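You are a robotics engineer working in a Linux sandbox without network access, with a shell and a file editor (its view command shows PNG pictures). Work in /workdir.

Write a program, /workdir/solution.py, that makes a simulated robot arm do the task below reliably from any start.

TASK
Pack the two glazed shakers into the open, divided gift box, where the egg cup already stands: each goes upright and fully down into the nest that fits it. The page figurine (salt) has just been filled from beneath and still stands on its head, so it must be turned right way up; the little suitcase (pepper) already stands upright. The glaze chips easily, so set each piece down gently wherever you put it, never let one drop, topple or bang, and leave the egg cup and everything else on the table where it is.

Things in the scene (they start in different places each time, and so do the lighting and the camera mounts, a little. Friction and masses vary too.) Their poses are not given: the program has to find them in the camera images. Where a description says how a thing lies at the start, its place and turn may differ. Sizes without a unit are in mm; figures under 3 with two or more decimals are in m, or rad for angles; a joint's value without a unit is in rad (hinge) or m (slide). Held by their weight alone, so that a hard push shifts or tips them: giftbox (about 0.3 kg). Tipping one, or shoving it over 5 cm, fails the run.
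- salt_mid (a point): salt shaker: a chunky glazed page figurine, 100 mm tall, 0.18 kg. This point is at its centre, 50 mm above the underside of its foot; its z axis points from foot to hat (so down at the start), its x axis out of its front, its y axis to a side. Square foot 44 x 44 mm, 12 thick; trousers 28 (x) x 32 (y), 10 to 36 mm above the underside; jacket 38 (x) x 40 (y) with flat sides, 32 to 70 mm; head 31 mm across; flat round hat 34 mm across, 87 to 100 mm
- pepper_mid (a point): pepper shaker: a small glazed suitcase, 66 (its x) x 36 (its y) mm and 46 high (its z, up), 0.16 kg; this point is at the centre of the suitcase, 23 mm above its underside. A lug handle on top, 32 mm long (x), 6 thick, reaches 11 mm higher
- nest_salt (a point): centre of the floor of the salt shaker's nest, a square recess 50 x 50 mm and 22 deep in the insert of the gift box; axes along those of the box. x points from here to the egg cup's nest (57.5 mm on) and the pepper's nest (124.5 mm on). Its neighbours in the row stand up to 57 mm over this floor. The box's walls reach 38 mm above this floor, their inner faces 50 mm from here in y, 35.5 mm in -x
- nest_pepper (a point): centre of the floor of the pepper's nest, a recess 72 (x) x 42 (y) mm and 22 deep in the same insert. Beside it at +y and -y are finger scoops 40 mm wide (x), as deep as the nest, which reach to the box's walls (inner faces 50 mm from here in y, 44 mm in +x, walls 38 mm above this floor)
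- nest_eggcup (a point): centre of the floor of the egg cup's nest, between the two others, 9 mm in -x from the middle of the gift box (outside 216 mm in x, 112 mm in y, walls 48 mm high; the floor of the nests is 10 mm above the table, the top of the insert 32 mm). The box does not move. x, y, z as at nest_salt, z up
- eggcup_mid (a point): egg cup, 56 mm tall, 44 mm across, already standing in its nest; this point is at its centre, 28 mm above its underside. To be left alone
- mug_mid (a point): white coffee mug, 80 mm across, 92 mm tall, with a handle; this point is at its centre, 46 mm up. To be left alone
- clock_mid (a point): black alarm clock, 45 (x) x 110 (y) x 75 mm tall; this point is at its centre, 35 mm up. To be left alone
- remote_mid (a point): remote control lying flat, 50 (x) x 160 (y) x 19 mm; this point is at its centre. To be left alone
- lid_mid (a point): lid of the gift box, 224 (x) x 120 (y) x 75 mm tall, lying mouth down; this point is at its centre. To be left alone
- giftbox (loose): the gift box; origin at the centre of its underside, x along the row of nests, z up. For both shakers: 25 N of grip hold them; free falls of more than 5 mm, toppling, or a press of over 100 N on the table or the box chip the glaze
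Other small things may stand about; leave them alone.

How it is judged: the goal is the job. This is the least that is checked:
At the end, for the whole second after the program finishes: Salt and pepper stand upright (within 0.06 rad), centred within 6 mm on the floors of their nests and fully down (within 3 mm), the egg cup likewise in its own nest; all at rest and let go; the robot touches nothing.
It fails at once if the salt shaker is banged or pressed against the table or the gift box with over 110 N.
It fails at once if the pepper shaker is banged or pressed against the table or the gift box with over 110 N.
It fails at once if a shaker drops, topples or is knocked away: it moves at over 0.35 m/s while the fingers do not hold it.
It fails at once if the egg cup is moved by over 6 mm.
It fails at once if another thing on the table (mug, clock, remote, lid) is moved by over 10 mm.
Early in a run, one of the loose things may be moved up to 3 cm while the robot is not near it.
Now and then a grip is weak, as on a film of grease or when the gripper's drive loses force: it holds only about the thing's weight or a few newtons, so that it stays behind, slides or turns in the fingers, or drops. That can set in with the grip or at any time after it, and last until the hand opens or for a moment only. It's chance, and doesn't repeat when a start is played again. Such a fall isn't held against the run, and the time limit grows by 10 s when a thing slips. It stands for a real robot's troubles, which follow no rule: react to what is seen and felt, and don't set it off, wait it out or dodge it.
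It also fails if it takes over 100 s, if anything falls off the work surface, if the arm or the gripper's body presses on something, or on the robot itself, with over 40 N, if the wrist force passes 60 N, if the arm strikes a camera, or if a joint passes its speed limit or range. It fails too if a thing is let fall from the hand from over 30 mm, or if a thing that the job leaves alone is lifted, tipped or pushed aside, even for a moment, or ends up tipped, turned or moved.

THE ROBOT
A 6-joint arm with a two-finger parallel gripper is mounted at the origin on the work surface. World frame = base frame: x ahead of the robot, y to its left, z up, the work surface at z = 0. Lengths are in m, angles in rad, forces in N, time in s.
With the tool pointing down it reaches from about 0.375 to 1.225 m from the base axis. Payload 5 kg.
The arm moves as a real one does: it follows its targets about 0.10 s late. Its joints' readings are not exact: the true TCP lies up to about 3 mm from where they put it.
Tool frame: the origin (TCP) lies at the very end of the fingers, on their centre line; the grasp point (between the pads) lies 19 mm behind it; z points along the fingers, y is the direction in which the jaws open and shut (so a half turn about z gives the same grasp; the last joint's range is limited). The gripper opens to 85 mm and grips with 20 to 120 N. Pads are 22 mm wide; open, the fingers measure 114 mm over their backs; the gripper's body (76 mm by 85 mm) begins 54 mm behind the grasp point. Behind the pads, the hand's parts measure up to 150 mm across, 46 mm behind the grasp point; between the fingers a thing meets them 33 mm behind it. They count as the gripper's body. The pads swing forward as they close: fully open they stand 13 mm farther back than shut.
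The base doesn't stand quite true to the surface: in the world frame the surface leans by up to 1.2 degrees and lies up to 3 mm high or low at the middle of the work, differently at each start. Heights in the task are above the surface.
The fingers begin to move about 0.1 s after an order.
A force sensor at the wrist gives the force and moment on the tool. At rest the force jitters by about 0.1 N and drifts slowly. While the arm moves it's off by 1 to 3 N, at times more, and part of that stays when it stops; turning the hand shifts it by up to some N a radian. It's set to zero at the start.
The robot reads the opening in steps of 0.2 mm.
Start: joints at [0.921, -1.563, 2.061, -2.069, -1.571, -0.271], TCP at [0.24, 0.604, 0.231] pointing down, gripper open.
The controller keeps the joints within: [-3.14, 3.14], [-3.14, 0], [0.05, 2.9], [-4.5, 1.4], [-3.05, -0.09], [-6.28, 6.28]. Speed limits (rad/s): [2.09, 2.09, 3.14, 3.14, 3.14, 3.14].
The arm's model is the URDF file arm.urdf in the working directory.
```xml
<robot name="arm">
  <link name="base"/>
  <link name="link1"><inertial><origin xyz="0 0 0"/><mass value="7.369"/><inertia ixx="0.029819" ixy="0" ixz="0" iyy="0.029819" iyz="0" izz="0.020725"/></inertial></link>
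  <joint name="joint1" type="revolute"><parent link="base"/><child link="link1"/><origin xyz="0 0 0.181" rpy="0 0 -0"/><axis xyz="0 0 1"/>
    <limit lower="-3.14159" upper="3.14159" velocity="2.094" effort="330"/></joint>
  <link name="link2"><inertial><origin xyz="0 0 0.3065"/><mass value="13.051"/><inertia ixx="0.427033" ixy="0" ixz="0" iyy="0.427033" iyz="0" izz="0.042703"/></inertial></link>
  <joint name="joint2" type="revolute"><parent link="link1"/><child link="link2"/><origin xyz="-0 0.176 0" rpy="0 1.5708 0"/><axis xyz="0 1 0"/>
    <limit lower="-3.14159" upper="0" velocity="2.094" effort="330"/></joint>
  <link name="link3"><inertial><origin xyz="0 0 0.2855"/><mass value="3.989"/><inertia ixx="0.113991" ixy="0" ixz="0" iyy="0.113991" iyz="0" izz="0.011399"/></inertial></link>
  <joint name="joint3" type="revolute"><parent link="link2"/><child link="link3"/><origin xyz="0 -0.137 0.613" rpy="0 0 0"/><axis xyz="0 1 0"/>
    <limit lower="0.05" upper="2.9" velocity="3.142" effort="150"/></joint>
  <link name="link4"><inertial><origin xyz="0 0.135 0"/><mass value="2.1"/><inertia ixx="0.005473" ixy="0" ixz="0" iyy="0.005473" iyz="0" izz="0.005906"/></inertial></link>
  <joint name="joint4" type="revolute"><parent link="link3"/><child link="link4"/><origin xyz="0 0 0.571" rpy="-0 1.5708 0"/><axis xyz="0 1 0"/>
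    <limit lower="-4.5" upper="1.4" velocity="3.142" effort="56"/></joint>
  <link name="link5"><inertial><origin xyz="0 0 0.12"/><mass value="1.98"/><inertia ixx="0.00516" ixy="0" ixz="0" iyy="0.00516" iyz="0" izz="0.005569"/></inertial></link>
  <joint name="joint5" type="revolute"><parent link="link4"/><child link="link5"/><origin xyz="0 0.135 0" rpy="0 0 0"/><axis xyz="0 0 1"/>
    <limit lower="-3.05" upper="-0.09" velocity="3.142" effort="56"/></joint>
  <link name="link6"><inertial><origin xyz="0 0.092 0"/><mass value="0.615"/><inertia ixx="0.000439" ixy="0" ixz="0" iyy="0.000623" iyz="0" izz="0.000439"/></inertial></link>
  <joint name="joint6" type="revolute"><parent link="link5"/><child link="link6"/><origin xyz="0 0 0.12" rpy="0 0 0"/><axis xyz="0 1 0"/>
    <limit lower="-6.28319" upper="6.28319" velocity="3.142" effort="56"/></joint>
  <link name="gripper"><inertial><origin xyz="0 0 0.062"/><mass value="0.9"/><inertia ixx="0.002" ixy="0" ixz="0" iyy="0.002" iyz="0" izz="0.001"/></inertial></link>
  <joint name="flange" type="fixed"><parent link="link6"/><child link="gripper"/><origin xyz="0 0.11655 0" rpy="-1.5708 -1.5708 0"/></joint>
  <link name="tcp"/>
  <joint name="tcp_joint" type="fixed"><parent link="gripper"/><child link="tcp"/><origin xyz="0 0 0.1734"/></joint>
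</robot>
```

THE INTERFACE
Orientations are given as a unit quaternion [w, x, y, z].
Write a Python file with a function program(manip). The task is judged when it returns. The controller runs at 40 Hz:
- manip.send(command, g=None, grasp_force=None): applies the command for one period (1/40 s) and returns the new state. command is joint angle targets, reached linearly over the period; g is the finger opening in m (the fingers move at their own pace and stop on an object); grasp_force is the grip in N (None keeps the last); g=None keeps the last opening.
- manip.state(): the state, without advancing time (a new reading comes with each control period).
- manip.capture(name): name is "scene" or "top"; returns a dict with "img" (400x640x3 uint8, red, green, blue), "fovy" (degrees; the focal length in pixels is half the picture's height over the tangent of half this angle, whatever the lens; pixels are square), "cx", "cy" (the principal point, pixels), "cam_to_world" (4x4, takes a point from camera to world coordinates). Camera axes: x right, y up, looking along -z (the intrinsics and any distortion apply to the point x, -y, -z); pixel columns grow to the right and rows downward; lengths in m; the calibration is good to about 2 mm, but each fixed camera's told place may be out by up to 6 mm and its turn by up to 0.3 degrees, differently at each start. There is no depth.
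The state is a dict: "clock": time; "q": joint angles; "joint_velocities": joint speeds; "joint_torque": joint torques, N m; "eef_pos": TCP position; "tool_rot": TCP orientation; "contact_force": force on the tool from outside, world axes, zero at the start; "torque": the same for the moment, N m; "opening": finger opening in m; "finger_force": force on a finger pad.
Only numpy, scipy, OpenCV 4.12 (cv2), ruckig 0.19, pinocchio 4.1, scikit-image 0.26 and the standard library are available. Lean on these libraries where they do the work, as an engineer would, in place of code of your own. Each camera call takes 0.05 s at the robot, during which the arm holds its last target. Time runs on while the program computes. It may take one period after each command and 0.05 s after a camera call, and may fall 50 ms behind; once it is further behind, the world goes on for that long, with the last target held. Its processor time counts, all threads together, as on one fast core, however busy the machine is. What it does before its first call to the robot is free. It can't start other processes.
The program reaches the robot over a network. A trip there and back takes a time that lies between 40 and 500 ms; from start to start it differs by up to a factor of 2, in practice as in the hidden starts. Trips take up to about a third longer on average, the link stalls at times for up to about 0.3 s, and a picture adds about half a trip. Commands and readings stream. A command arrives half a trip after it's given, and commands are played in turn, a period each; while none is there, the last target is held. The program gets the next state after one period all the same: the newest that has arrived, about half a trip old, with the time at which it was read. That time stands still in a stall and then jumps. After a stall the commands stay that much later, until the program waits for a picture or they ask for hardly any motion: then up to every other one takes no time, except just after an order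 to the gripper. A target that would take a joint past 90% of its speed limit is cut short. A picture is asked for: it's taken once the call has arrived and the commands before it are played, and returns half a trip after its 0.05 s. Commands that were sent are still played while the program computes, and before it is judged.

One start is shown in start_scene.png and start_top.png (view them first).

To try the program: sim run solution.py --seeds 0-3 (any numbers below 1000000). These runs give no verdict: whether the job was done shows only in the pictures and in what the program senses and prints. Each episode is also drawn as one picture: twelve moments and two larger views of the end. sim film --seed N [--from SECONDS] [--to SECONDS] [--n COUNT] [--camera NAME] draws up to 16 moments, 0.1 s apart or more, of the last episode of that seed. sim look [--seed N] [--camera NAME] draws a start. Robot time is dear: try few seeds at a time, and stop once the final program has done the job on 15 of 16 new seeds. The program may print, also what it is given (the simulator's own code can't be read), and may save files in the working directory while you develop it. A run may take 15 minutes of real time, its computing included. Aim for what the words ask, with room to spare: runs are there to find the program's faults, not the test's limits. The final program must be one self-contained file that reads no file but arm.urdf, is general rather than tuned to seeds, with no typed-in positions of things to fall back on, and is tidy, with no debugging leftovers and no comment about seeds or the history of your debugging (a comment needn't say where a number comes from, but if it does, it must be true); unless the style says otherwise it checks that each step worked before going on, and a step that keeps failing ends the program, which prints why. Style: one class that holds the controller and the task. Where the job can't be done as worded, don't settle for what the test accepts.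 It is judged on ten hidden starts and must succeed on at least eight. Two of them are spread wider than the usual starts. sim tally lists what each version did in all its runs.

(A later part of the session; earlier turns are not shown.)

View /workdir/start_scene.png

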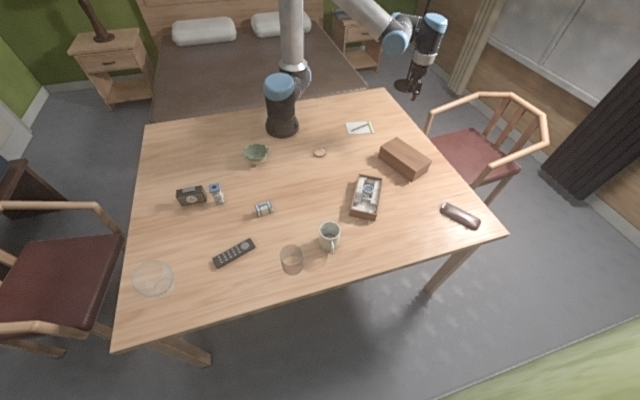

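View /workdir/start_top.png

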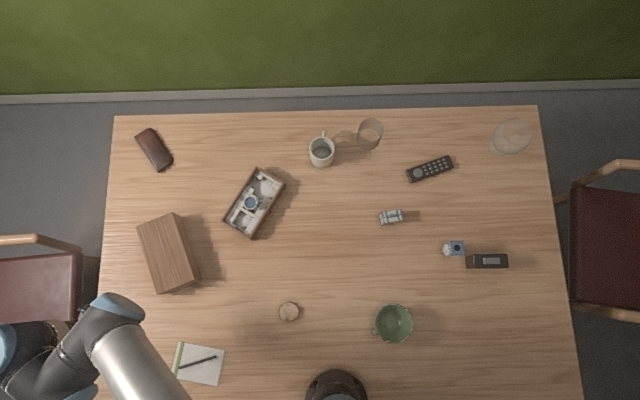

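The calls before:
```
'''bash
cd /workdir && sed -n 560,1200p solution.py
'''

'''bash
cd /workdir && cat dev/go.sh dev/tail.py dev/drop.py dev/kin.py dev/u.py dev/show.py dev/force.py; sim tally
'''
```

```text
        self.jaws = self.state["opening"]
        start = self.fk(self.q)
        self.at = np.array([*start[:3, 3], np.arctan2(-start[0, 1], start[1, 1]), 0.0])
        self.home = self.at.copy()

    def say(self, text):
        print(f"{self.state['clock']:5.1f} s  {text}")

    # ------------------------------------------------------------ kinematics

    def fk(self, q):
        pin.framesForwardKinematics(self.model, self.data, q)
        return np.linalg.solve(self.table, self.data.oMf[self.tcp].homogeneous)

    def ik(self, p, q=None):
        """Elbow-up joint angles for a hand pose, or None."""
        if q is None:
            turn = np.arctan2(p[1], p[0]) - 0.3
            q = np.array([turn, -1.5, 2.2, -2.27, -PI / 2, turn - p[3] - PI])
        target = pin.SE3(self.table @ hand_pose(p))
        for _ in range(15):
            pin.framesForwardKinematics(self.model, self.data, q)
            error = pin.log6(self.data.oMf[self.tcp].actInv(target)).vector
            if np.abs(error).max() < 1e-5:
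                return q
            step = np.linalg.solve(pin.computeFrameJacobian(self.model, self.data, q, self.tcp), error)
            q = q + step / max(1, np.abs(step).max() / 0.5)
        return None

    def spheres(self, q):
        """The arm as (x, y, z, radius) spheres: base and upper arm, forearm, wrist."""
        pin.forwardKinematics(self.model, self.data, q)
        links = (((1, (0, 0, -0.15), (0, 0, 0.03), 0.095, 3), (2, (0, 0, 0), (0, 0, 0.613), 0.085, 10),
                  (3, (0, 0.07, 0), (0, 0, 0), 0.075, 2)),
                 ((3, (0, 0, 0), (0, 0, 0.571), 0.058, 14),),
                 ((4, (0, -0.02, 0), (0, 0.135, 0), 0.058, 5), (5, (0, 0, -0.02), (0, 0, 0.12), 0.058, 5),
                  (6, (0, -0.02, 0), (0, 0.085, 0), 0.055, 4)))
        frames = [np.linalg.solve(self.table, frame.homogeneous) for frame in self.data.oMi]
        return [np.vstack([np.column_stack([apply(frames[j], a + np.outer(np.arange(n) / (n - 1), np.subtract(b, a))),
                                            np.full(n, radius)]) for j, a, b, radius, n in group]) for group in links]

    def reach(self, p):
        """Joint angles for a hand pose if the arm is then clear of its limits, itself and the table."""
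        q = self.ik(p)
        if q is None or (q < [-3, -3, 0.3, -4.3, -2.85, -6]).any() or (q > [3, -0.2, 2.8, 1.2, -0.3, 6]).any():
            return None
        upper, forearm, wrist = self.spheres(q)
        hand = np.column_stack([apply(hand_pose(p), [(0, 0, -0.13), (0, 0, -0.06)]), [0.06, 0.075]])
        for a, b in ((upper, wrist), (upper, hand), (forearm, hand)):
            if (cdist(a[:, :3], b[:, :3]) < a[:, 3:] + b[:, 3]).any():
                return None
        low = np.vstack([forearm, wrist])
        return q if (low[:, 2] - low[:, 3] > self.heights[2][cells(low)] + 0.02).all() else None

    # ------------------------------------------------------------ motion

    def step(self):
        self.state = self.manip.send(self.q, self.jaws, GRIP_FORCE)
        if self.grip and self.weak_grip():
            self.grip.checked = False

    def measured(self):
        return self.fk(np.array(self.state["q"]))

    def aim(self, p):
        self.q, self.at = self.ik(p, self.q), np.array(p)
        self.step()

    def settle(self, tolerance=0.4 * MM):
        target = self.fk(self.q)
        for _ in range(60):
            distance, angle = difference(target, self.measured())
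            if distance < tolerance and angle < 8 * tolerance:
                break
            self.step()

    def weak_grip(self):
        return self.state["finger_force"] < 0.65 * GRIP_FORCE

    def lost_grip(self):
        return self.grip is not None and self.state["opening"] < self.grip.width - 18 * MM

    def doubtful_grip(self):
        """Whether the grip is lost, or has been felt to weaken since it was checked. A grip that
        is already known to be bad is put up with until the shaker is down."""
        return self.lost_grip() or not (self.grip.checked or self.grip.slipped)

    @staticmethod
    def profile(delta, limits):
        """The share of a straight, jerk-limited move that is done after each period."""
        length, angle = max(np.linalg.norm(delta[:3]), 1e-4), max(np.linalg.norm(delta[3:]), 1e-3)
        acceleration = min(limits[1] / length, limits[3] / angle)
        job, result = InputParameter(1), Trajectory(1)
        job.current_position, job.target_position = [0.0], [1.0]
        job.max_velocity = [min(limits[0] / length, limits[2] / angle)]
        job.max_acceleration, job.max_jerk = [acceleration], [8 * acceleration]
        Ruckig(1).calculate(job, result)
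        times = np.minimum(np.arange(DT, result.duration + DT, DT), result.duration)
        return np.array([result.at_time(t)[0][0] for t in times])

    def path(self, legs):
        """Hand poses, one a period, along (pose, limits) legs with slightly rounded corners."""
        poses, tail = self.at[None], 0
        for goal, limits in legs:
            delta = goal - poses[-1]
            share = self.profile(delta, limits)
            size = np.linalg.norm(delta * [1, 1, 1, 0.1, 0.1])
            overlap = min(tail, (share * size < 8 * MM).sum(), len(share) // 2)
            poses = np.vstack([poses, np.tile(poses[-1], (len(share) - overlap, 1))])
            poses[-len(share):] += np.outer(share, delta)
            tail = min(((1 - share) * size < 8 * MM).sum(), len(share) // 2)
        return poses

    def move(self, *legs, alarm=None):
        """Follow the legs. Brakes and returns False on an alarm, by default a lost grip."""
        poses, alarm = self.path(legs), alarm or self.lost_grip
        joints = [self.q]
        for p in poses:
            joints.append(self.ik(p, joints[-1]))
            if joints[-1] is None:
                raise RuntimeError("a planned move leaves the arm's reach")
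        joints = np.array(joints[1:])
        joints += np.outer(np.linspace(1, 0, len(joints)) ** 2, self.q - joints[0])
        load = (np.abs(np.diff(joints, axis=0)) / DT / self.model.velocityLimit).max()
        rate = min(1.0, 0.75 / max(load, 1e-6))
        rows, t, force = np.hstack([joints, poses]), 0.0, self.state["contact_force"]
        while t < len(rows) - 1 and rate > 0.05:
            t = min(t + rate, len(rows) - 1)
            k = min(int(t), len(rows) - 2)
            self.q, self.at = np.split(rows[k] + (t - k) * (rows[k + 1] - rows[k]), [6])
            self.step()
            if alarm():
                rate *= 0.75
            if self.state["contact_force"][2] - force[2] > 30:
                self.back_off()
                raise RuntimeError("the hand met something unexpected")
        return not alarm()

    def back_off(self):
        """Take the target back to where the arm really is."""
        self.q = np.array(self.state["q"])
        self.at[:3] = self.fk(self.q)[:3, 3]
        self.step()

    def route(self, goal, opening):
        """Legs up, across and down to a hand pose, no higher than the things on the way demand."""
        points = np.vstack([body.points for body, _ in hand_bodies(max(opening, self.state["opening"]), None)])
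        hanging = self.grip.hanging if self.grip else 0.0
        if self.grip:
            points = np.vstack([points, apply(self.grip.held, SHAPES[self.grip.name].points)])

        def lack(p):
            world = np.vstack([apply(hand_pose(p), points), p[:3] - [0, 0, hanging]])
            return max(0.0, (self.heights[2][cells(world)] + 0.02 - world[:, 2]).max())

        a, b = raised(self.at, lack(self.at)), raised(goal, lack(goal))
        upright = np.array([1, 1, 1, 1, 0])
        for corners in ([a, b], [a, (a + b) / 2 * upright, b], [a, a * upright, b * upright, b]):
            between = np.vstack([np.linspace(p, q, 9) for p, q in zip(corners, corners[1:])])
            extra = max(map(lack, between))
            if all(self.reach(raised(p, extra)) is not None for p in between[1:-1]):
                across = CARRY_LIMITS if self.grip else FREE_LIMITS
                legs = [(raised(p, extra), across) for p in corners]
                return legs + [(goal, NEAR_LIMITS if self.grip else CARRY_LIMITS)]
        raise RuntimeError("there is no clear route for the arm")

    def travel(self, goal, opening=0.0, alarm=None):
        """Go to a hand pose over everything else, and open the jaws, if asked, once they are clear."""
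        self.refresh_map()
        legs = self.route(goal, opening)
        if opening:
            self.move(legs.pop(0))
            self.jaws = opening
        return self.move(*legs, alarm=alarm)

    def wrench(self):
        return np.r_[self.state["contact_force"], self.state["torque"]]

    def feel_down(self, surfaces, margin):
        """Lower the hand until it feels a touch, and unload it. Returns the hand's height and the
        mean wrench of the touch, or None. `surfaces` are the hand's heights at which a touch is
        expected, highest first; within `margin` of these the hand creeps."""
        self.settle(1.5 * MM)
        history, bottom, speed = [self.wrench()], surfaces[-1] - margin - 3 * MM, 0.0
        for _ in range(600):
            z, rest = self.measured()[2, 3], np.median(history[-20:-4] or history[:1], 0)
            jump, total = self.wrench()[2] - rest[2], self.wrench()[2] - history[0][2]
            # A weak grip yields before the force gets high; the shaker's weight is then taken off the hand.
            if jump > TOUCH_FORCE or total > 2.5 * TOUCH_FORCE or (z < bottom + 0.4 * MM and total > 1.5):
                felt = []
                for _ in range(9):
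                    felt.append(self.wrench() - rest)
                    self.aim(raised(self.at, z - self.at[2]))
                return Record(z=z, wrench=np.mean(felt, 0))
            if self.lost_grip() or z < bottom + 0.4 * MM or (z > surfaces[0] + 2 * margin and self.doubtful_grip()):
                return None
            safe = max([s + margin for s in surfaces if z > s - margin], default=z)
            room = max(0, self.at[2] - max(bottom, min(safe, z - LEAD)))
            speed = min(speed + 0.6 * DT, 0.08, 8 * room + 0.008)
            self.aim(raised(self.at, -min(room, speed * DT)))
            history.append(self.wrench())
        raise RuntimeError("the arm does not follow its targets")

    def close_hand(self, width):
        """Close gently. True if the fingers then press on something of about this width."""
        readings = []
        for _ in range(100):
            self.jaws = self.jaws - 0.05 * DT if self.jaws > width - 6 * MM else 0.0
            self.step()
            if self.jaws == 0 and (not readings or self.state["clock"] > readings[-1][0]):
                readings.append((self.state["clock"], self.state["opening"]))
            still = len(readings) > 4 and abs(readings[-1][1] - readings[-5][1]) < 0.3 * MM
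            if still and (not self.weak_grip() or len(readings) > 25):
                break
        return abs(self.state["opening"] - width) < 4 * MM and not self.weak_grip()

    def open_hand(self):
        """Open gently until the fingers stand clear of what they held."""
        self.grip, self.jaws = None, self.state["opening"]
        goal = min(self.jaws + 16 * MM, 85 * MM)
        for _ in range(80):
            self.jaws = min(goal, self.jaws + 0.05 * DT)
            self.step()
            if self.state["opening"] > goal - 5 * MM:
                break
        self.jaws = goal

    def park(self):
        """Take the arm out of both cameras' way."""
        self.travel(np.array([*self.home[:3], self.at[3], 0.0]))

    # ------------------------------------------------------------ seeing

    def view(self, name, q):
        """A camera in the table's frame, with the pixels that the arm leaves free at q."""
        camera = self.cameras[name]
        view = Record(name=name, **vars(camera), img=camera.backdrop)
        view.T = np.linalg.solve(self.table, camera.T)
        view.free = np.ones(view.img.shape[:2], np.float32)
        arm = np.vstack(self.spheres(q))
        for radius, uv, depth in zip(arm[:, 3], *project(view, arm[:, :3])):
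            cv2.circle(view.free, uv.round().astype(int).tolist(), int(view.f * radius / depth) + 2, 0, -1)
        return view

    def look(self, names=("top", "scene")):
        self.settle()
        views = []
        for name in names:
            shot = self.manip.capture(name)
            self.state, rgb = self.manip.state(), shot["img"]
            if name not in self.cameras:
                camera = Record(T=np.array(shot["cam_to_world"]), centre=np.array([shot["cx"], shot["cy"]]) - 0.5,
                                f=rgb.shape[0] / 2 / np.tan(np.radians(shot["fovy"]) / 2),
                                backdrop=np.full((*rgb.shape[:2], 2), WOOD, np.float32))
                camera.wood = table_colour(camera, rgb)
                self.cameras[name] = camera
            view = self.view(name, np.array(self.state["q"]))
            view.rgb, view.img = rgb, features(rgb, view.wood)
            views.append(view)
        return views

    def calibrate(self, empty):
        """Correct the cameras' poses by where they see the hand; `empty` are pictures without it."""
        sightings = {view.name: [] for view in empty}
        for p in CALIBRATION_POSES:
            self.move((np.array(p), FREE_LIMITS))
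            for view, before in zip(self.look(), empty):
                view.backdrop, told = before.img, self.measured()
                (hand, _), (base, _) = hand_bodies(self.state["opening"], told)
                misfit, shift = match(view, hand, told, 6, [(base, told)])
                if misfit > 0.7:
                    raise RuntimeError(f"the {view.name} camera does not see the hand")
                T = slid(view, told, shift)
                T = refine([view], hand, T, np.pad(0.01 * view.T[:3, :2].T, ((0, 0), (0, 3))), [(base, T)])
                sightings[view.name].append((told[:3, 3], project(view, T[:3, 3])[0]))
        spread = np.array([3 * MM] * 3 + [0.0025] * 3)
        for name, camera in self.cameras.items():
            points, pixels = map(np.array, zip(*sightings[name]))

            def residual(x):
                trial = Record(T=nudged(camera.T, x * spread), f=camera.f, centre=camera.centre)
                return np.r_[(project(trial, points)[0] - pixels).ravel() / 0.15, x]

            camera.T = nudged(camera.T, least_squares(residual, np.zeros(6)).x * spread)

    def survey(self):
        """Calibrate, then find the table, the box, the shakers and all the rest."""
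        views = self.look()
        self.calibrate(views)
        for view in views:
            view.T = self.cameras[view.name].T
        self.table = table_plane(views)
        for view in views:
            view.T = np.linalg.solve(self.table, view.T)
        for name, pitch in (("box", 0), ("salt", PI), ("pepper", 0)):
            misfit, self.where[name] = self.search(name, views, [(pitch, 0)], self.blue_spots(name, views[0]))[0]
< truncated lines 297-379 >
...r clarity > self.box_clarity:
            self.where["box"], self.box_clarity = T, clarity

    def newness(self, name, views, T):
        """The evidence for a shaker at T, against the pictures of the empty box."""
        return sum(evidence(view, before, SHAPES[name], T, self.bodies(name))
                   for view, before in zip(views, self.first_views))

    def seated(self, name, views):
        """A shaker's pose if it is seen upright on its nest's floor, or None."""
        body, others = SHAPES[name], self.occluders(name)
        nominal = self.where["box"] @ pose(np.add(NEST[name], [0, 0, HALF_HEIGHT[name]]))
        T = refine(views, body, nominal, 5 * MM * np.eye(6)[:3], others)
        misfit = np.mean([match(view, body, T, 0, others)[0] for view in views])
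        self.say(f"{name} offset {((T - nominal)[:3, 3] / MM).round(1)} {misfit:.3f} {self.newness(name, views, T):.2f}")
        if misfit < GOOD_MISFIT and difference(T, nominal)[0] < 7 * MM and self.newness(name, views, T) > MIN_EVIDENCE:
            return T
        return None

    def recover(self, name):
        """Step back and look for a shaker that may have ended up anywhere, any way up."""
        self.park()
        self.where.pop(name)
        views = self.look()
        self.watch_box(views)
        rests = [(0, 0), (LYING[name], 0), (PI, 0) if name == "salt" else (PI / 2, PI / 2)]
        misfit, T = self.search(name, views, rests, self.blue_spots(name, views[0]))[0]
        self.say(f"on table {misfit:.2f}")
        if misfit > 0.6 * GOOD_MISFIT:
            top, box = views[0], [(SHAPES["box"], self.where["box"])]
            change = (top.img - self.first_views[0].img) ** 2 @ [0.2, 1]
            change *= silhouettes(top, box) > silhouettes(top, [(SHAPES[n], self.where[n]) for n in self.packed])
            spots = peak_local_max(blur(np.minimum(change, 0.03), 4), 5, threshold_abs=0.003, num_peaks=2)[:, ::-1]
            nested = self.seated(name, views)
            options = [(1.3 * self.newness(name, views, nested), nested)] if nested is not None else []
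            options += [(self.newness(name, views, U), U) for m, U in self.search(name, views, rests, spots, 6) if m < MAX_MISFIT]
            gain, U = max(options, key=first, default=(0, None))
            self.say(f"in box {[round(o[0], 2) for o in options]}")
            if gain > MIN_EVIDENCE:
                misfit, T = 0, U
            if T is nested:
                self.packed.add(name)
        if misfit > MAX_MISFIT:
            raise RuntimeError(f"the {name} cannot be found")
        self.where[name] = T
        self.say(f"{name} found {'in its nest' if name in self.packed else f'at {T[:3, 3].round(3)}'} {T[2,2]:.2f}")

    def inspect(self, views):
        """Measure how the shaker sits in the hand. False if it has slipped."""
        grip, hand = self.grip, self.measured()
        body, others, expected = SHAPES[grip.name], self.occluders(grip.name), hand @ grip.held
        axis, pads = hand[:3, 1], pose(apply(hand, (0, 0, -0.014)))
        plane = hand[:3, [0, 2]].T
        freedom = np.vstack([np.pad(4 * MM * plane, ((0, 0), (0, 3))), [0, 0, 0, *(0.08 * axis)]])
        shares = [visible_share(view, body, expected, others) for view in views]
        best = max(zip(shares, views), key=lambda pair: self.clearness([pair], hand))[1]
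        views = [view for view, share in zip(views, shares) if share > 0.3 or view is best]

        def gap(T):
            return sum(unexplained(view, pads[:3, 3], [(body, T), *others]) for view in views)

        def turned(angle):
            T = nudged(pads, [0, 0, 0, *(angle * axis)]) @ np.linalg.solve(pads, expected)
            pixels = project(best, T[:3, 3] + np.vstack([np.zeros(3), 0.01 * plane]))[0]
            J = (pixels[1:] - pixels[0]).T
            slide = np.linalg.solve(J.T @ J + 0.05 * np.eye(2), J.T @ match(best, body, T, 7, others)[1])
            return nudged(T, [*(0.01 * slide @ plane), 0, 0, 0])

        T = refine(views, body, expected, freedom, others)
        guesses = sorted(map(turned, np.arange(-1.6, 1.7, 0.2)), key=gap)
        rival = min((refine(views, body, U, freedom, others) for U in guesses[:2]), key=gap)
        self.say(f"gaps {gap(T):.2f} {gap(rival):.2f} clear {0}")
        if gap(rival) < gap(T) - 2:
            T = rival
        distance, angle = difference(T, expected)
        self.say(f"in hand {((T - expected)[:3, 3] @ pose(yaw=self.at[3])[:3, :3] / MM).round(1)} {angle:.3f} shares {np.round(shares, 2)}")
        grip.held, grip.checked = np.linalg.solve(hand, T), True
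        return distance < 9 * MM and angle < 0.12 and (grip.slipped or not self.weak_grip())

    # ------------------------------------------------------------ planning

    def refresh_map(self, but=None):
        """Heights of all that is to be kept clear of, grown by 5, 15 and 30 mm."""
        heights = np.maximum(self.clutter, body_heights(self.bodies(but)))
        self.heights = [grown(heights, radius) for radius in (1, 3, 6)]

    def crowding(self, p, opening):
        """A cost, in seconds, for the hand's nearness to things. Infinite if it would touch one."""
        points = np.vstack([apply(T, body.points) for body, T in hand_bodies(opening, hand_pose(p))])
        index = cells(points)
        depths = [(heights[index] - points[:, 2]).max() for heights in self.heights]
        if points[:, 2].min() < 4 * MM or depths[0] > 0.03:
            return np.inf
        return sum(cost * np.clip(depth / 0.02 + 0.2, 0, 1.5) for cost, depth in zip((20, 3, 0.7), depths))

    @staticmethod
    def travel_time(a, b):
        return max(np.linalg.norm(a[:3] - b[:3]) / 0.4, np.linalg.norm(a[3:] - b[3:]) / 1.6) + 0.02 * (b[3] + PI) ** 2

    def sight(self, p, opening, name, T):
        """For each camera, the share of a shaker that it would see with the hand at p, and its view."""
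        others, q = self.bodies(name) + hand_bodies(opening, hand_pose(p)), self.ik(p)
        views = [self.view(camera, q) for camera in self.cameras]
        return [(visible_share(view, SHAPES[name], T, others), view) for view in views]

    @staticmethod
    def clearness(sights, hand):
        """How well (share, view) pairs show a slide between the pads, in its worst direction."""
        information = np.zeros((2, 2))
        for share, view in sights:
            line = view.T[:3, 3] - hand[:3, 3]
            along = line @ hand[:3, [0, 2]] / np.linalg.norm(line)
            information += share * (np.eye(2) - np.outer(along, along))
        return np.linalg.eigvalsh(information)[0]

    def grasp(self, name, spin, lean):
        """The grip on a shaker with the jaws along its y axis turned by -spin, or None."""
        T = self.where[name]
        frame = T @ pose(spin=-spin)
        if abs(frame[2, 1]) > 0.45:
            return None
        yaw = self.at[3] + wrap(np.arctan2(-frame[0, 1], frame[1, 1]) - self.at[3])
        pitch = np.arctan2(frame[:2, 2] @ [np.cos(yaw), np.sin(yaw)], frame[2, 2])
        across = abs(np.sin(spin)) > 0.5
        width, along, depth = (66 if across else 36, 1, 0) if name == "pepper" else (39, 1, 7)
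        if abs(pitch) < PI / 4:
            suits, goal = abs(lean - pitch) < 0.75, 0.0
            along, depth = along + 3, 0
        elif abs(pitch) < 3 * PI / 4 and abs(lean) < 0.4:   # only to lay it where it can be stood up
            suits, goal, depth = True, np.sign(pitch) * LYING[name], 4
        elif abs(pitch) < 3 * PI / 4:
            suits, goal = lean * np.sign(pitch) > 0.75, 0.0
        else:
            suits, goal = 0.5 < abs(lean) < 0.75, np.sign(lean) * LYING[name]
            width, along, depth = (44, -44, 13) if name == "salt" else (width, 0, 0)
        if not suits:
            return None
        p = np.array([*apply(T, (0, 0, along * MM)), yaw, lean])
        p[:3] = apply(hand_pose(p), (0, 0, depth * MM))
        held = np.linalg.solve(hand_pose(p), pose(T[:3, 3], yaw, pitch, spin))
        held[1, 3] = 0
        hanging = HALF_HEIGHT[name] + (abs(along) - depth) * MM   # below the TCP, should it swing in a weak grip
        return Record(name=name, spin=spin, pick=p, held=held, goal=goal, width=width * MM, hanging=hanging,
                      opening=min(width + 20, 85) * MM, fits=goal == 0 and not (name == "pepper" and across))

    @staticmethod
    def slant(grip):
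        """The hand's lean minus the pitch of the shaker in it."""
        return np.arctan2(grip.held[0, 2], -grip.held[2, 2])

    def setting(self, grip, place, yaw):
        """The hand pose that rests the held shaker at its goal pitch on a place."""
        p = np.array([0, 0, 0, yaw, wrap(grip.goal + self.slant(grip))])
        T = hand_pose(p) @ grip.held
        p[:3] = place - T[:3, 3] + [0, 0, T[2, 3] - apply(T, SHAPES[grip.name].corners)[:, 2].min()]
        return p

    def nest_setting(self, grip, near_yaw):
        box = self.where["box"]
        yaw = heading(box) + PI * np.round((near_yaw - heading(box)) / PI)
        return self.setting(grip, apply(box, NEST[grip.name]), yaw)

    def free_places(self, start):
        """A few roomy places on the table, not far from `start` and the box."""
        room = cv2.distanceTransform((self.heights[0] == 0).astype(np.uint8), cv2.DIST_L2, 5) * CELL
        detour = sum(np.linalg.norm(FLOOR[..., :2] - p[:2], axis=2) for p in (start, self.where["box"][:3, 3]))
        radius = np.linalg.norm(FLOOR, axis=2)
        score = np.where((radius > 0.45) & (radius < 0.8) & (FLOOR[..., 0] > 0.38) & (room > 0.06),
                         1 + np.minimum(room, 0.11) - 0.1 * detour, 0)
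        places = []
        while score.max() > 0 and len(places) < 4:
            places.append(FLOOR[np.unravel_index(score.argmax(), score.shape)])
            score[np.linalg.norm(FLOOR - places[-1], axis=2) < 0.06] = 0
        return places

    def table_setting(self, grip, start, places):
        """The cost and hand pose of the best way to set a shaker on the table."""
        options = []
        for place, turn in product(places, np.arange(-5, 7) * PI / 6):
            p = self.setting(grip, place, start[3] + turn)
            poses = [p] if abs(np.sin(grip.goal)) < 0.5 else [p, np.array([*place[:2], 0.016, p[3], np.sign(grip.goal)])]
            cost = self.travel_time(start, p)
            options.append((cost + sum(self.crowding(u, grip.opening) for u in poses), poses))
        for cost, poses in sorted(options, key=first):
            if np.isfinite(cost) and all(self.reach(raised(u, z)) is not None for u in poses for z in (0, 0.08)):
                grip.place = (hand_pose(poses[0]) @ grip.held)[:3, 3] * [1, 1, 0]
                return cost, poses[0]
        return np.inf, None

    @staticmethod
    def hover(p, top):
        """The hand pose over p from which a thing as high as `top` is looked at."""
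        return raised(p, top + 0.03 - p[2])

    def plan(self, name):
        """The best grip on a shaker, and the hand pose at which to set it down."""
        self.refresh_map(but=name)
        T, picks = self.where[name], []
        top = apply(T, SHAPES[name].corners)[:, 2].max()
        for spin, lean in product(np.arange(4) * PI / 2, (0, 0.3, -0.3, 0.55, -0.55, 0.7, -0.7, 0.85, -0.85, 1, -1)):
            grip = self.grasp(name, spin, lean)
            if grip:
                steepest = max(abs(lean), abs(wrap(grip.goal + self.slant(grip))))
                cost = self.travel_time(self.at, grip.pick) + self.crowding(grip.pick, grip.opening) + 4 * steepest
                steps = 0 if grip.fits else 1 + (name == "pepper" and grip.goal != 0)
                picks.append((cost + STEP_COST * steps, grip))
        best, places = (np.inf, None, None), None
        for cost, grip in sorted(picks, key=first):
            if cost + 1 >= best[0]:
                break
            grip.hover = self.hover(grip.pick, top)
            if self.reach(grip.hover) is None or self.reach(grip.pick) is None:
                continue
            cost += 8 * max(0, 0.6 - max(share for share, _ in self.sight(grip.hover, grip.opening, name, T)))
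            options = []
            if grip.fits:
                for p in (self.nest_setting(grip, grip.pick[3] + turn) for turn in (-PI / 2, PI / 2)):
                    if self.reach(p) is not None and self.reach(raised(p, 0.08)) is not None:
                        # Where it is low the hand stays within the box's outline, so things beside the box cannot bar it.
                        extra = self.travel_time(grip.pick, p) + min(self.crowding(p, grip.width + 14 * MM), 6)
                        options.append((cost + extra, grip, p))
            if not options:
                places, grip.fits, cost = places or self.free_places(T[:3, 3]), False, cost + STEP_COST * grip.fits
                extra, p = self.table_setting(grip, grip.pick, places)
                options.append((cost + extra, grip, p))
            best = min(best, *options, key=first)
        if best[1] is None:
            raise RuntimeError(f"there is no clear way to move the {name}")
        return best[1:]

    def showing(self, grip, setting):
        """A hand pose over bare table, leaning as for the setting, in which the grip is well seen."""
        places = self.free_places(self.at) if grip.fits else [setting]
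        height = max(grip.hanging + 0.02, setting[2] + 0.02)
        options = [np.array([*place[:2], height, setting[3] + turn, setting[4]])
                   for place, turn in product(places[:3], np.arange(-5, 7) * PI / 6)]
        best = (np.inf, None)
        for cost, p in sorted(((self.travel_time(self.at, p) + self.travel_time(p, setting), p) for p in options),
                              key=first):
            if cost < best[0] and self.reach(p) is not None:
                clear = self.clearness(self.sight(p, grip.width, grip.name, hand_pose(p) @ grip.held), hand_pose(p))
                cost += 20 * max(0, 0.22 - clear) + 4 * max(0, 0.4 - clear) + self.crowding(p, grip.width)
                best = min(best, (cost, p), key=first)
        if best[1] is None:
            raise RuntimeError(f"there is no room to look at the {grip.name}")
        return best[1]

    # ------------------------------------------------------------ the steps of the task

    def pick(self, name):
        """Take hold of a shaker. Returns where to set it down, or None if it is not held."""
        acceptable = GOOD_MISFIT
        for _ in range(4):
            grip, setting = self.plan(name)
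            self.travel(grip.hover, grip.opening)
            misfit, T = self.track(name, self.look())
            if misfit > acceptable:
                self.say(f"the {name} is not seen clearly where it was {misfit:.2f}")
                self.recover(name)
                if name in self.packed:
                    return None
                acceptable = MAX_MISFIT
                continue
```

```text
cd /workdir; cat solution.py $2 dev/tail.py > dev/logged.py; sim run dev/logged.py --seeds $1


def program(manip):
    import pickle, time, traceback
    log, shots, cpu = [], [], {}
    class Tap:
        def state(s): return manip.state()
        def send(s, q, g=None, f=None):
            st = manip.send(q, g, f); log.append(dict(st, cmd=np.array(q), g=g)); return st
        def capture(s, n):
            c = manip.capture(n); p = packer
            shots.append(dict(c, cam=n, state=manip.state(), where=dict(p.where), grip=p.grip and Record(**vars(p.grip)), at=p.at.copy(), packed=set(p.packed))); return c
    packer = globals().get('Dev', Packer)(Tap())
    try:
        packer.run()
    except RuntimeError as reason:
        packer.say(f"stopped: {reason}")
    except Exception:
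        print(traceback.format_exc()[-1500:])
    finally:
        key = '%05d' % (abs(shots[0]['cam_to_world'][:3].sum()) * 1e7 % 1e5)
        print('log', key)
        pickle.dump(dict(log=log, shots=shots, table=packer.table, cameras={k: c.T for k, c in packer.cameras.items()}, where=packer.where, clutter=packer.clutter, extra=getattr(packer, 'extra', None)), open(f'/workdir/data/r{key}.pkl', 'wb'))


class Dev(Packer):
    plan_ = None; n = -1; last = None; k = 0
    def step(self):
        if self.grip and self.grip is not self.last:
            self.last = self.grip; self.n += 1; self.k = 0
            if self.plan_ is None:
                rng = np.random.default_rng(int(abs(self.cameras['top'].T[0, 3]) * 1e7))
                self.plan_ = {int(g): (int(rng.uniform(20, 230)), int(rng.choice([3, 4, 14]))) for g in rng.choice(3, 2, replace=False)}
        self.k += 1; a, n = self.plan_.get(self.n, (-99, 0)) if self.plan_ else (-99, 0)
        if self.grip and a <= self.k < a + n:
            if self.k == a: self.say(f"#### FORCED {n} at {self.at.round(3)}"); self.w = self.state['opening']
            j = self.jaws; self.jaws = self.w + 0.002; super().step(); self.jaws = j
        else: super().step()
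from u import *
from multiprocessing import Pool
import io,contextlib,traceback
keys='50922 13255 81540 43803 28811 87195 83957 14785 34237 39882 59992 34122 40547'.split()
def one(seed):
    rng=np.random.default_rng(seed);key=keys[seed%13];p=load(key);V=goto(p,0);p.where=dict(p.d['shots'][6]['where']);p.clutter=clutter_heights(V,p.bodies())
    if seed>=13:
      p.where={}
      for n,lo,hi in (('box',(.40,.03,-.95),(.72,.33,.95)),('salt',(.34,-.5,-3),(.76,.02,3)),('pepper',(.34,-.5,-3),(.76,.02,3))):
        while 1:
            x,y,a=rng.uniform(lo,hi);rest=(PI*(n=='salt'),0)
            if seed>=100 and n!='box':rest=[(0,0),(LYING[n],0),(PI,0) if n=='salt' else (PI/2,PI/2)][rng.integers(3)]
            T=resting(SHAPES[n],pose((x,y,0),a,*rest));occ=grown(np.maximum(p.clutter*(p.clutter>.012),body_heights(p.bodies())),1 if n=='box' else 4)
            if np.hypot(x,y)>.41 and not occ[cells(apply(T,SHAPES[n].points))].any():break
        p.where[n]=T
    W0=dict(p.where);c=p.d['shots'][4];p.at=c['at'].copy();p.q=p.ik(p.at);p.state=dict(p.state,clock=0.,q=p.q);p.jaws=.085;st=Record(op=.085,pen=-1,vmax=0,hit=None)
    def step():
        st.op=max(p.jaws,p.grip.width if p.grip else st.w if hasattr(st,'w') else 0);st.vmax=max(st.vmax,(abs(p.q-p.state['q'])*40/p.model.velocityLimit).max())
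        p.state=dict(p.state,clock=p.state['clock']+DT,q=p.q.copy(),opening=st.op,finger_force=26)
        H=p.fk(p.q);pts=np.vstack([apply(T,b.points) for b,T in hand_bodies(st.op,H)]+([apply(H@p.grip.held,SHAPES[p.grip.name].points)] if p.grip else []));h=p.clutter[cells(pts)]
        if (h>0).any():st.pen=max(st.pen,(h-pts[:,2])[h>0].max())
        assert (p.q>[-3.14,-3.14,.05,-4.5,-3.05,-6.28]).all() and (p.q<[3.14,0,2.88,1.4,-.09,6.28]).all(),p.q
    p.step=step
    def wait(t):p.state=dict(p.state,clock=p.state['clock']+t)
    p.look=lambda:wait(1.3);p.track=lambda n,v:(0,p.where[n]);p.inspect=lambda v:True;p.watch_box=lambda v:None;p.seated=lambda n,v:1;p.doubtful_grip=lambda:False
    def close(w):wait(1);st.w=w;p.jaws=0;step();return True
    p.close_hand=close
    def feel(s,m):p.move((raised(p.at,s[-1]-p.at[2]),NEAR_LIMITS));wait(1.5*len(s));return Record(z=s[-1])
    p.feel_down=feel;p.survey=lambda:wait(4);b=io.StringIO();t=time.process_time();err=''
    with contextlib.redirect_stdout(b):
        try:p.run()
        except RuntimeError as e:err=str(e)
        except Exception:err=traceback.format_exc()[-400:]
    o=b.getvalue()
    return f"{seed} {key} t={p.state['clock']:.0f} cpu={time.process_time()-t:.1f} puts={o.count('on the table')} pen={st.pen*1000:.0f} v={st.vmax:.2f} {err}"+(' '+str({n:(T[:2,3].round(2).tolist(),round(heading(T),1),round(T[2,2])) for n,T in W0.items()})+'\n'+o[-500:] if err or len(sys.argv)>2 else '')
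if __name__=='__main__':
  with Pool(4) as P:print('\n'.join(P.map(one,eval(sys.argv[1]),1)))
import os
os.environ['OMP_NUM_THREADS']=os.environ['OPENBLAS_NUM_THREADS']='1'
import sys;sys.path.insert(0,'/workdir');os.chdir('/workdir')
import pickle,numpy as np,cv2,time,glob
import solution as S;from solution import *
np.set_printoptions(precision=3,suppress=True,linewidth=200)
class Replay:
    def __init__(s,d):s.d=d;s.st=d['shots'][0]['state'];s.queue=[]
    def state(s):return s.st
    def send(s,*a):return s.st
    def capture(s,n):c=s.queue.pop(0);s.st=c['state'];return c
def load(key,cal=True):
    d=pickle.load(open(f'data/r{key}.pkl','rb'));m=Replay(d);p=Packer(m);p.settle=lambda *a:None;p.d=d
    p.first=goto(p,0)
    if cal:
        p.table=d['table'];p.clutter=d['clutter']
        for k in p.cameras:p.cameras[k].T=d['cameras'][k]
        p.first_views=goto(p,0)
    return p
def goto(p,i):
    sh=p.d['shots'][2*i:2*i+2];p.manip.queue=list(sh);V=p.look();c=sh[0]
    p.where=dict(c['where']);p.grip=c['grip'] and Record(**vars(c['grip']));p.at=c['at'].copy();p.q=np.array(c['state']['q']);p.packed=set(c['packed']);p.jaws=c['state']['opening'];return V
def overlay(v,bodies,size=400,m=8,txt='',lines=True):
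    roi=window(v,*bodies[0],m);k=max(2,int(size/max(roi[2]-roi[0],roi[3]-roi[1])))
    f,_,_,own=render(v,roi,bodies,k);im=cv2.resize(crop(v.rgb,roi)[...,::-1].copy(),None,fx=k,fy=k,interpolation=cv2.INTER_CUBIC)
    im=(im*(.6+.4*cv2.resize(crop(v.free,roi),None,fx=k,fy=k,interpolation=0))[...,None]).astype('u1')
    e=((f!=np.roll(f,1,0))|(f!=np.roll(f,1,1)))&lines;im[e&own]=im[e&own]*.5+np.array([0,0,127]);im[e&~own]=im[e&~own]*.7+np.array([0,70,0])
    o=np.zeros((size,size,3),'u1');im=im[:size,:size];o[:im.shape[0],:im.shape[1]]=im;cv2.putText(o,txt,(3,14),0,.5,(0,255,255));return o
def sheet(o,n=5,fn='/tmp/z.png'):
    o=list(o)
    while len(o)%n:o.append(o[0]*0)
    cv2.imwrite(fn,np.vstack([np.hstack(o[i:i+n]) for i in range(0,len(o),n)]))
from u import *
p=load(sys.argv[1]);o=[];N=len(p.d['shots'])//2
for i in (eval(sys.argv[2]) if len(sys.argv)>2 else range(3,N)):
    V=goto(p,i);t=f"{i} t={p.state['clock']:.1f}"
    nxt=p.d['shots'][2*i+2]['where'] if i+1<N else p.d['where']
    if p.grip: B=[[(SHAPES[p.grip.name],p.measured()@p.grip.held)]+p.occluders(p.grip.name)];t+=' held'
    else: B=[[(SHAPES[n],nxt[n])]+p.occluders(n) for n in ([n for n in NEST if n not in p.packed][:1] or NEST)]
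    for b in B:
      for v in V:o.append(overlay(v,b,330,txt=t))
sheet(o,6)
from u import *
p=load(sys.argv[1]);a,b=map(float,sys.argv[2:4])
for l in p.d['log']:
    if a<l['clock']<b: print(f"{l['clock']:.2f} cmd {p.fk(l['cmd'])[2,3]*1000:.1f} z {p.fk(l['q'])[2,3]*1000:.1f}",l['contact_force'].round(1),l['torque'].round(2),f"{l['opening']*1000:.1f} {l['finger_force']:.0f}")
version 1, dev/grab.py: 2 runs, on seeds 0-1; peak wrist force 0 N, highest fall 0 mm, largest shift of a thing to be left alone 0 mm
version 2, dev/explore.py: 1 runs, on seeds 0; peak wrist force 61 N, highest fall 0 mm, largest shift of a thing to be left alone 0 mm
version 3, dev/explore.py: 1 runs, on seeds 0; peak wrist force 11 N, highest fall 0 mm, largest shift of a thing to be left alone 0 mm
version 4, dev/logged.py: 1 runs, on seeds 0; peak wrist force 20 N, highest fall 4 mm, largest shift of a thing to be left alone 1 mm
version 5, dev/logged.py: 4 runs, on seeds 1-4; peak wrist force 41 N, highest fall 0 mm, largest shift of a thing to be left alone 15 mm
version 6, dev/logged.py: 8 runs, on seeds 5-12; peak wrist force 8 N, highest fall 0 mm, largest shift of a thing to be left alone 7 mm
version 7, dev/logged.py: 4 runs, on seeds 0-3; peak wrist force 23 N, highest fall 0 mm, largest shift of a thing to be left alone 0 mm
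version 8, dev/logged.py: 6 runs, on seeds 13-18; peak wrist force 64 N, highest fall 54 mm, largest shift of a thing to be left alone 4 mm
The program as it stands hasn't run.
```

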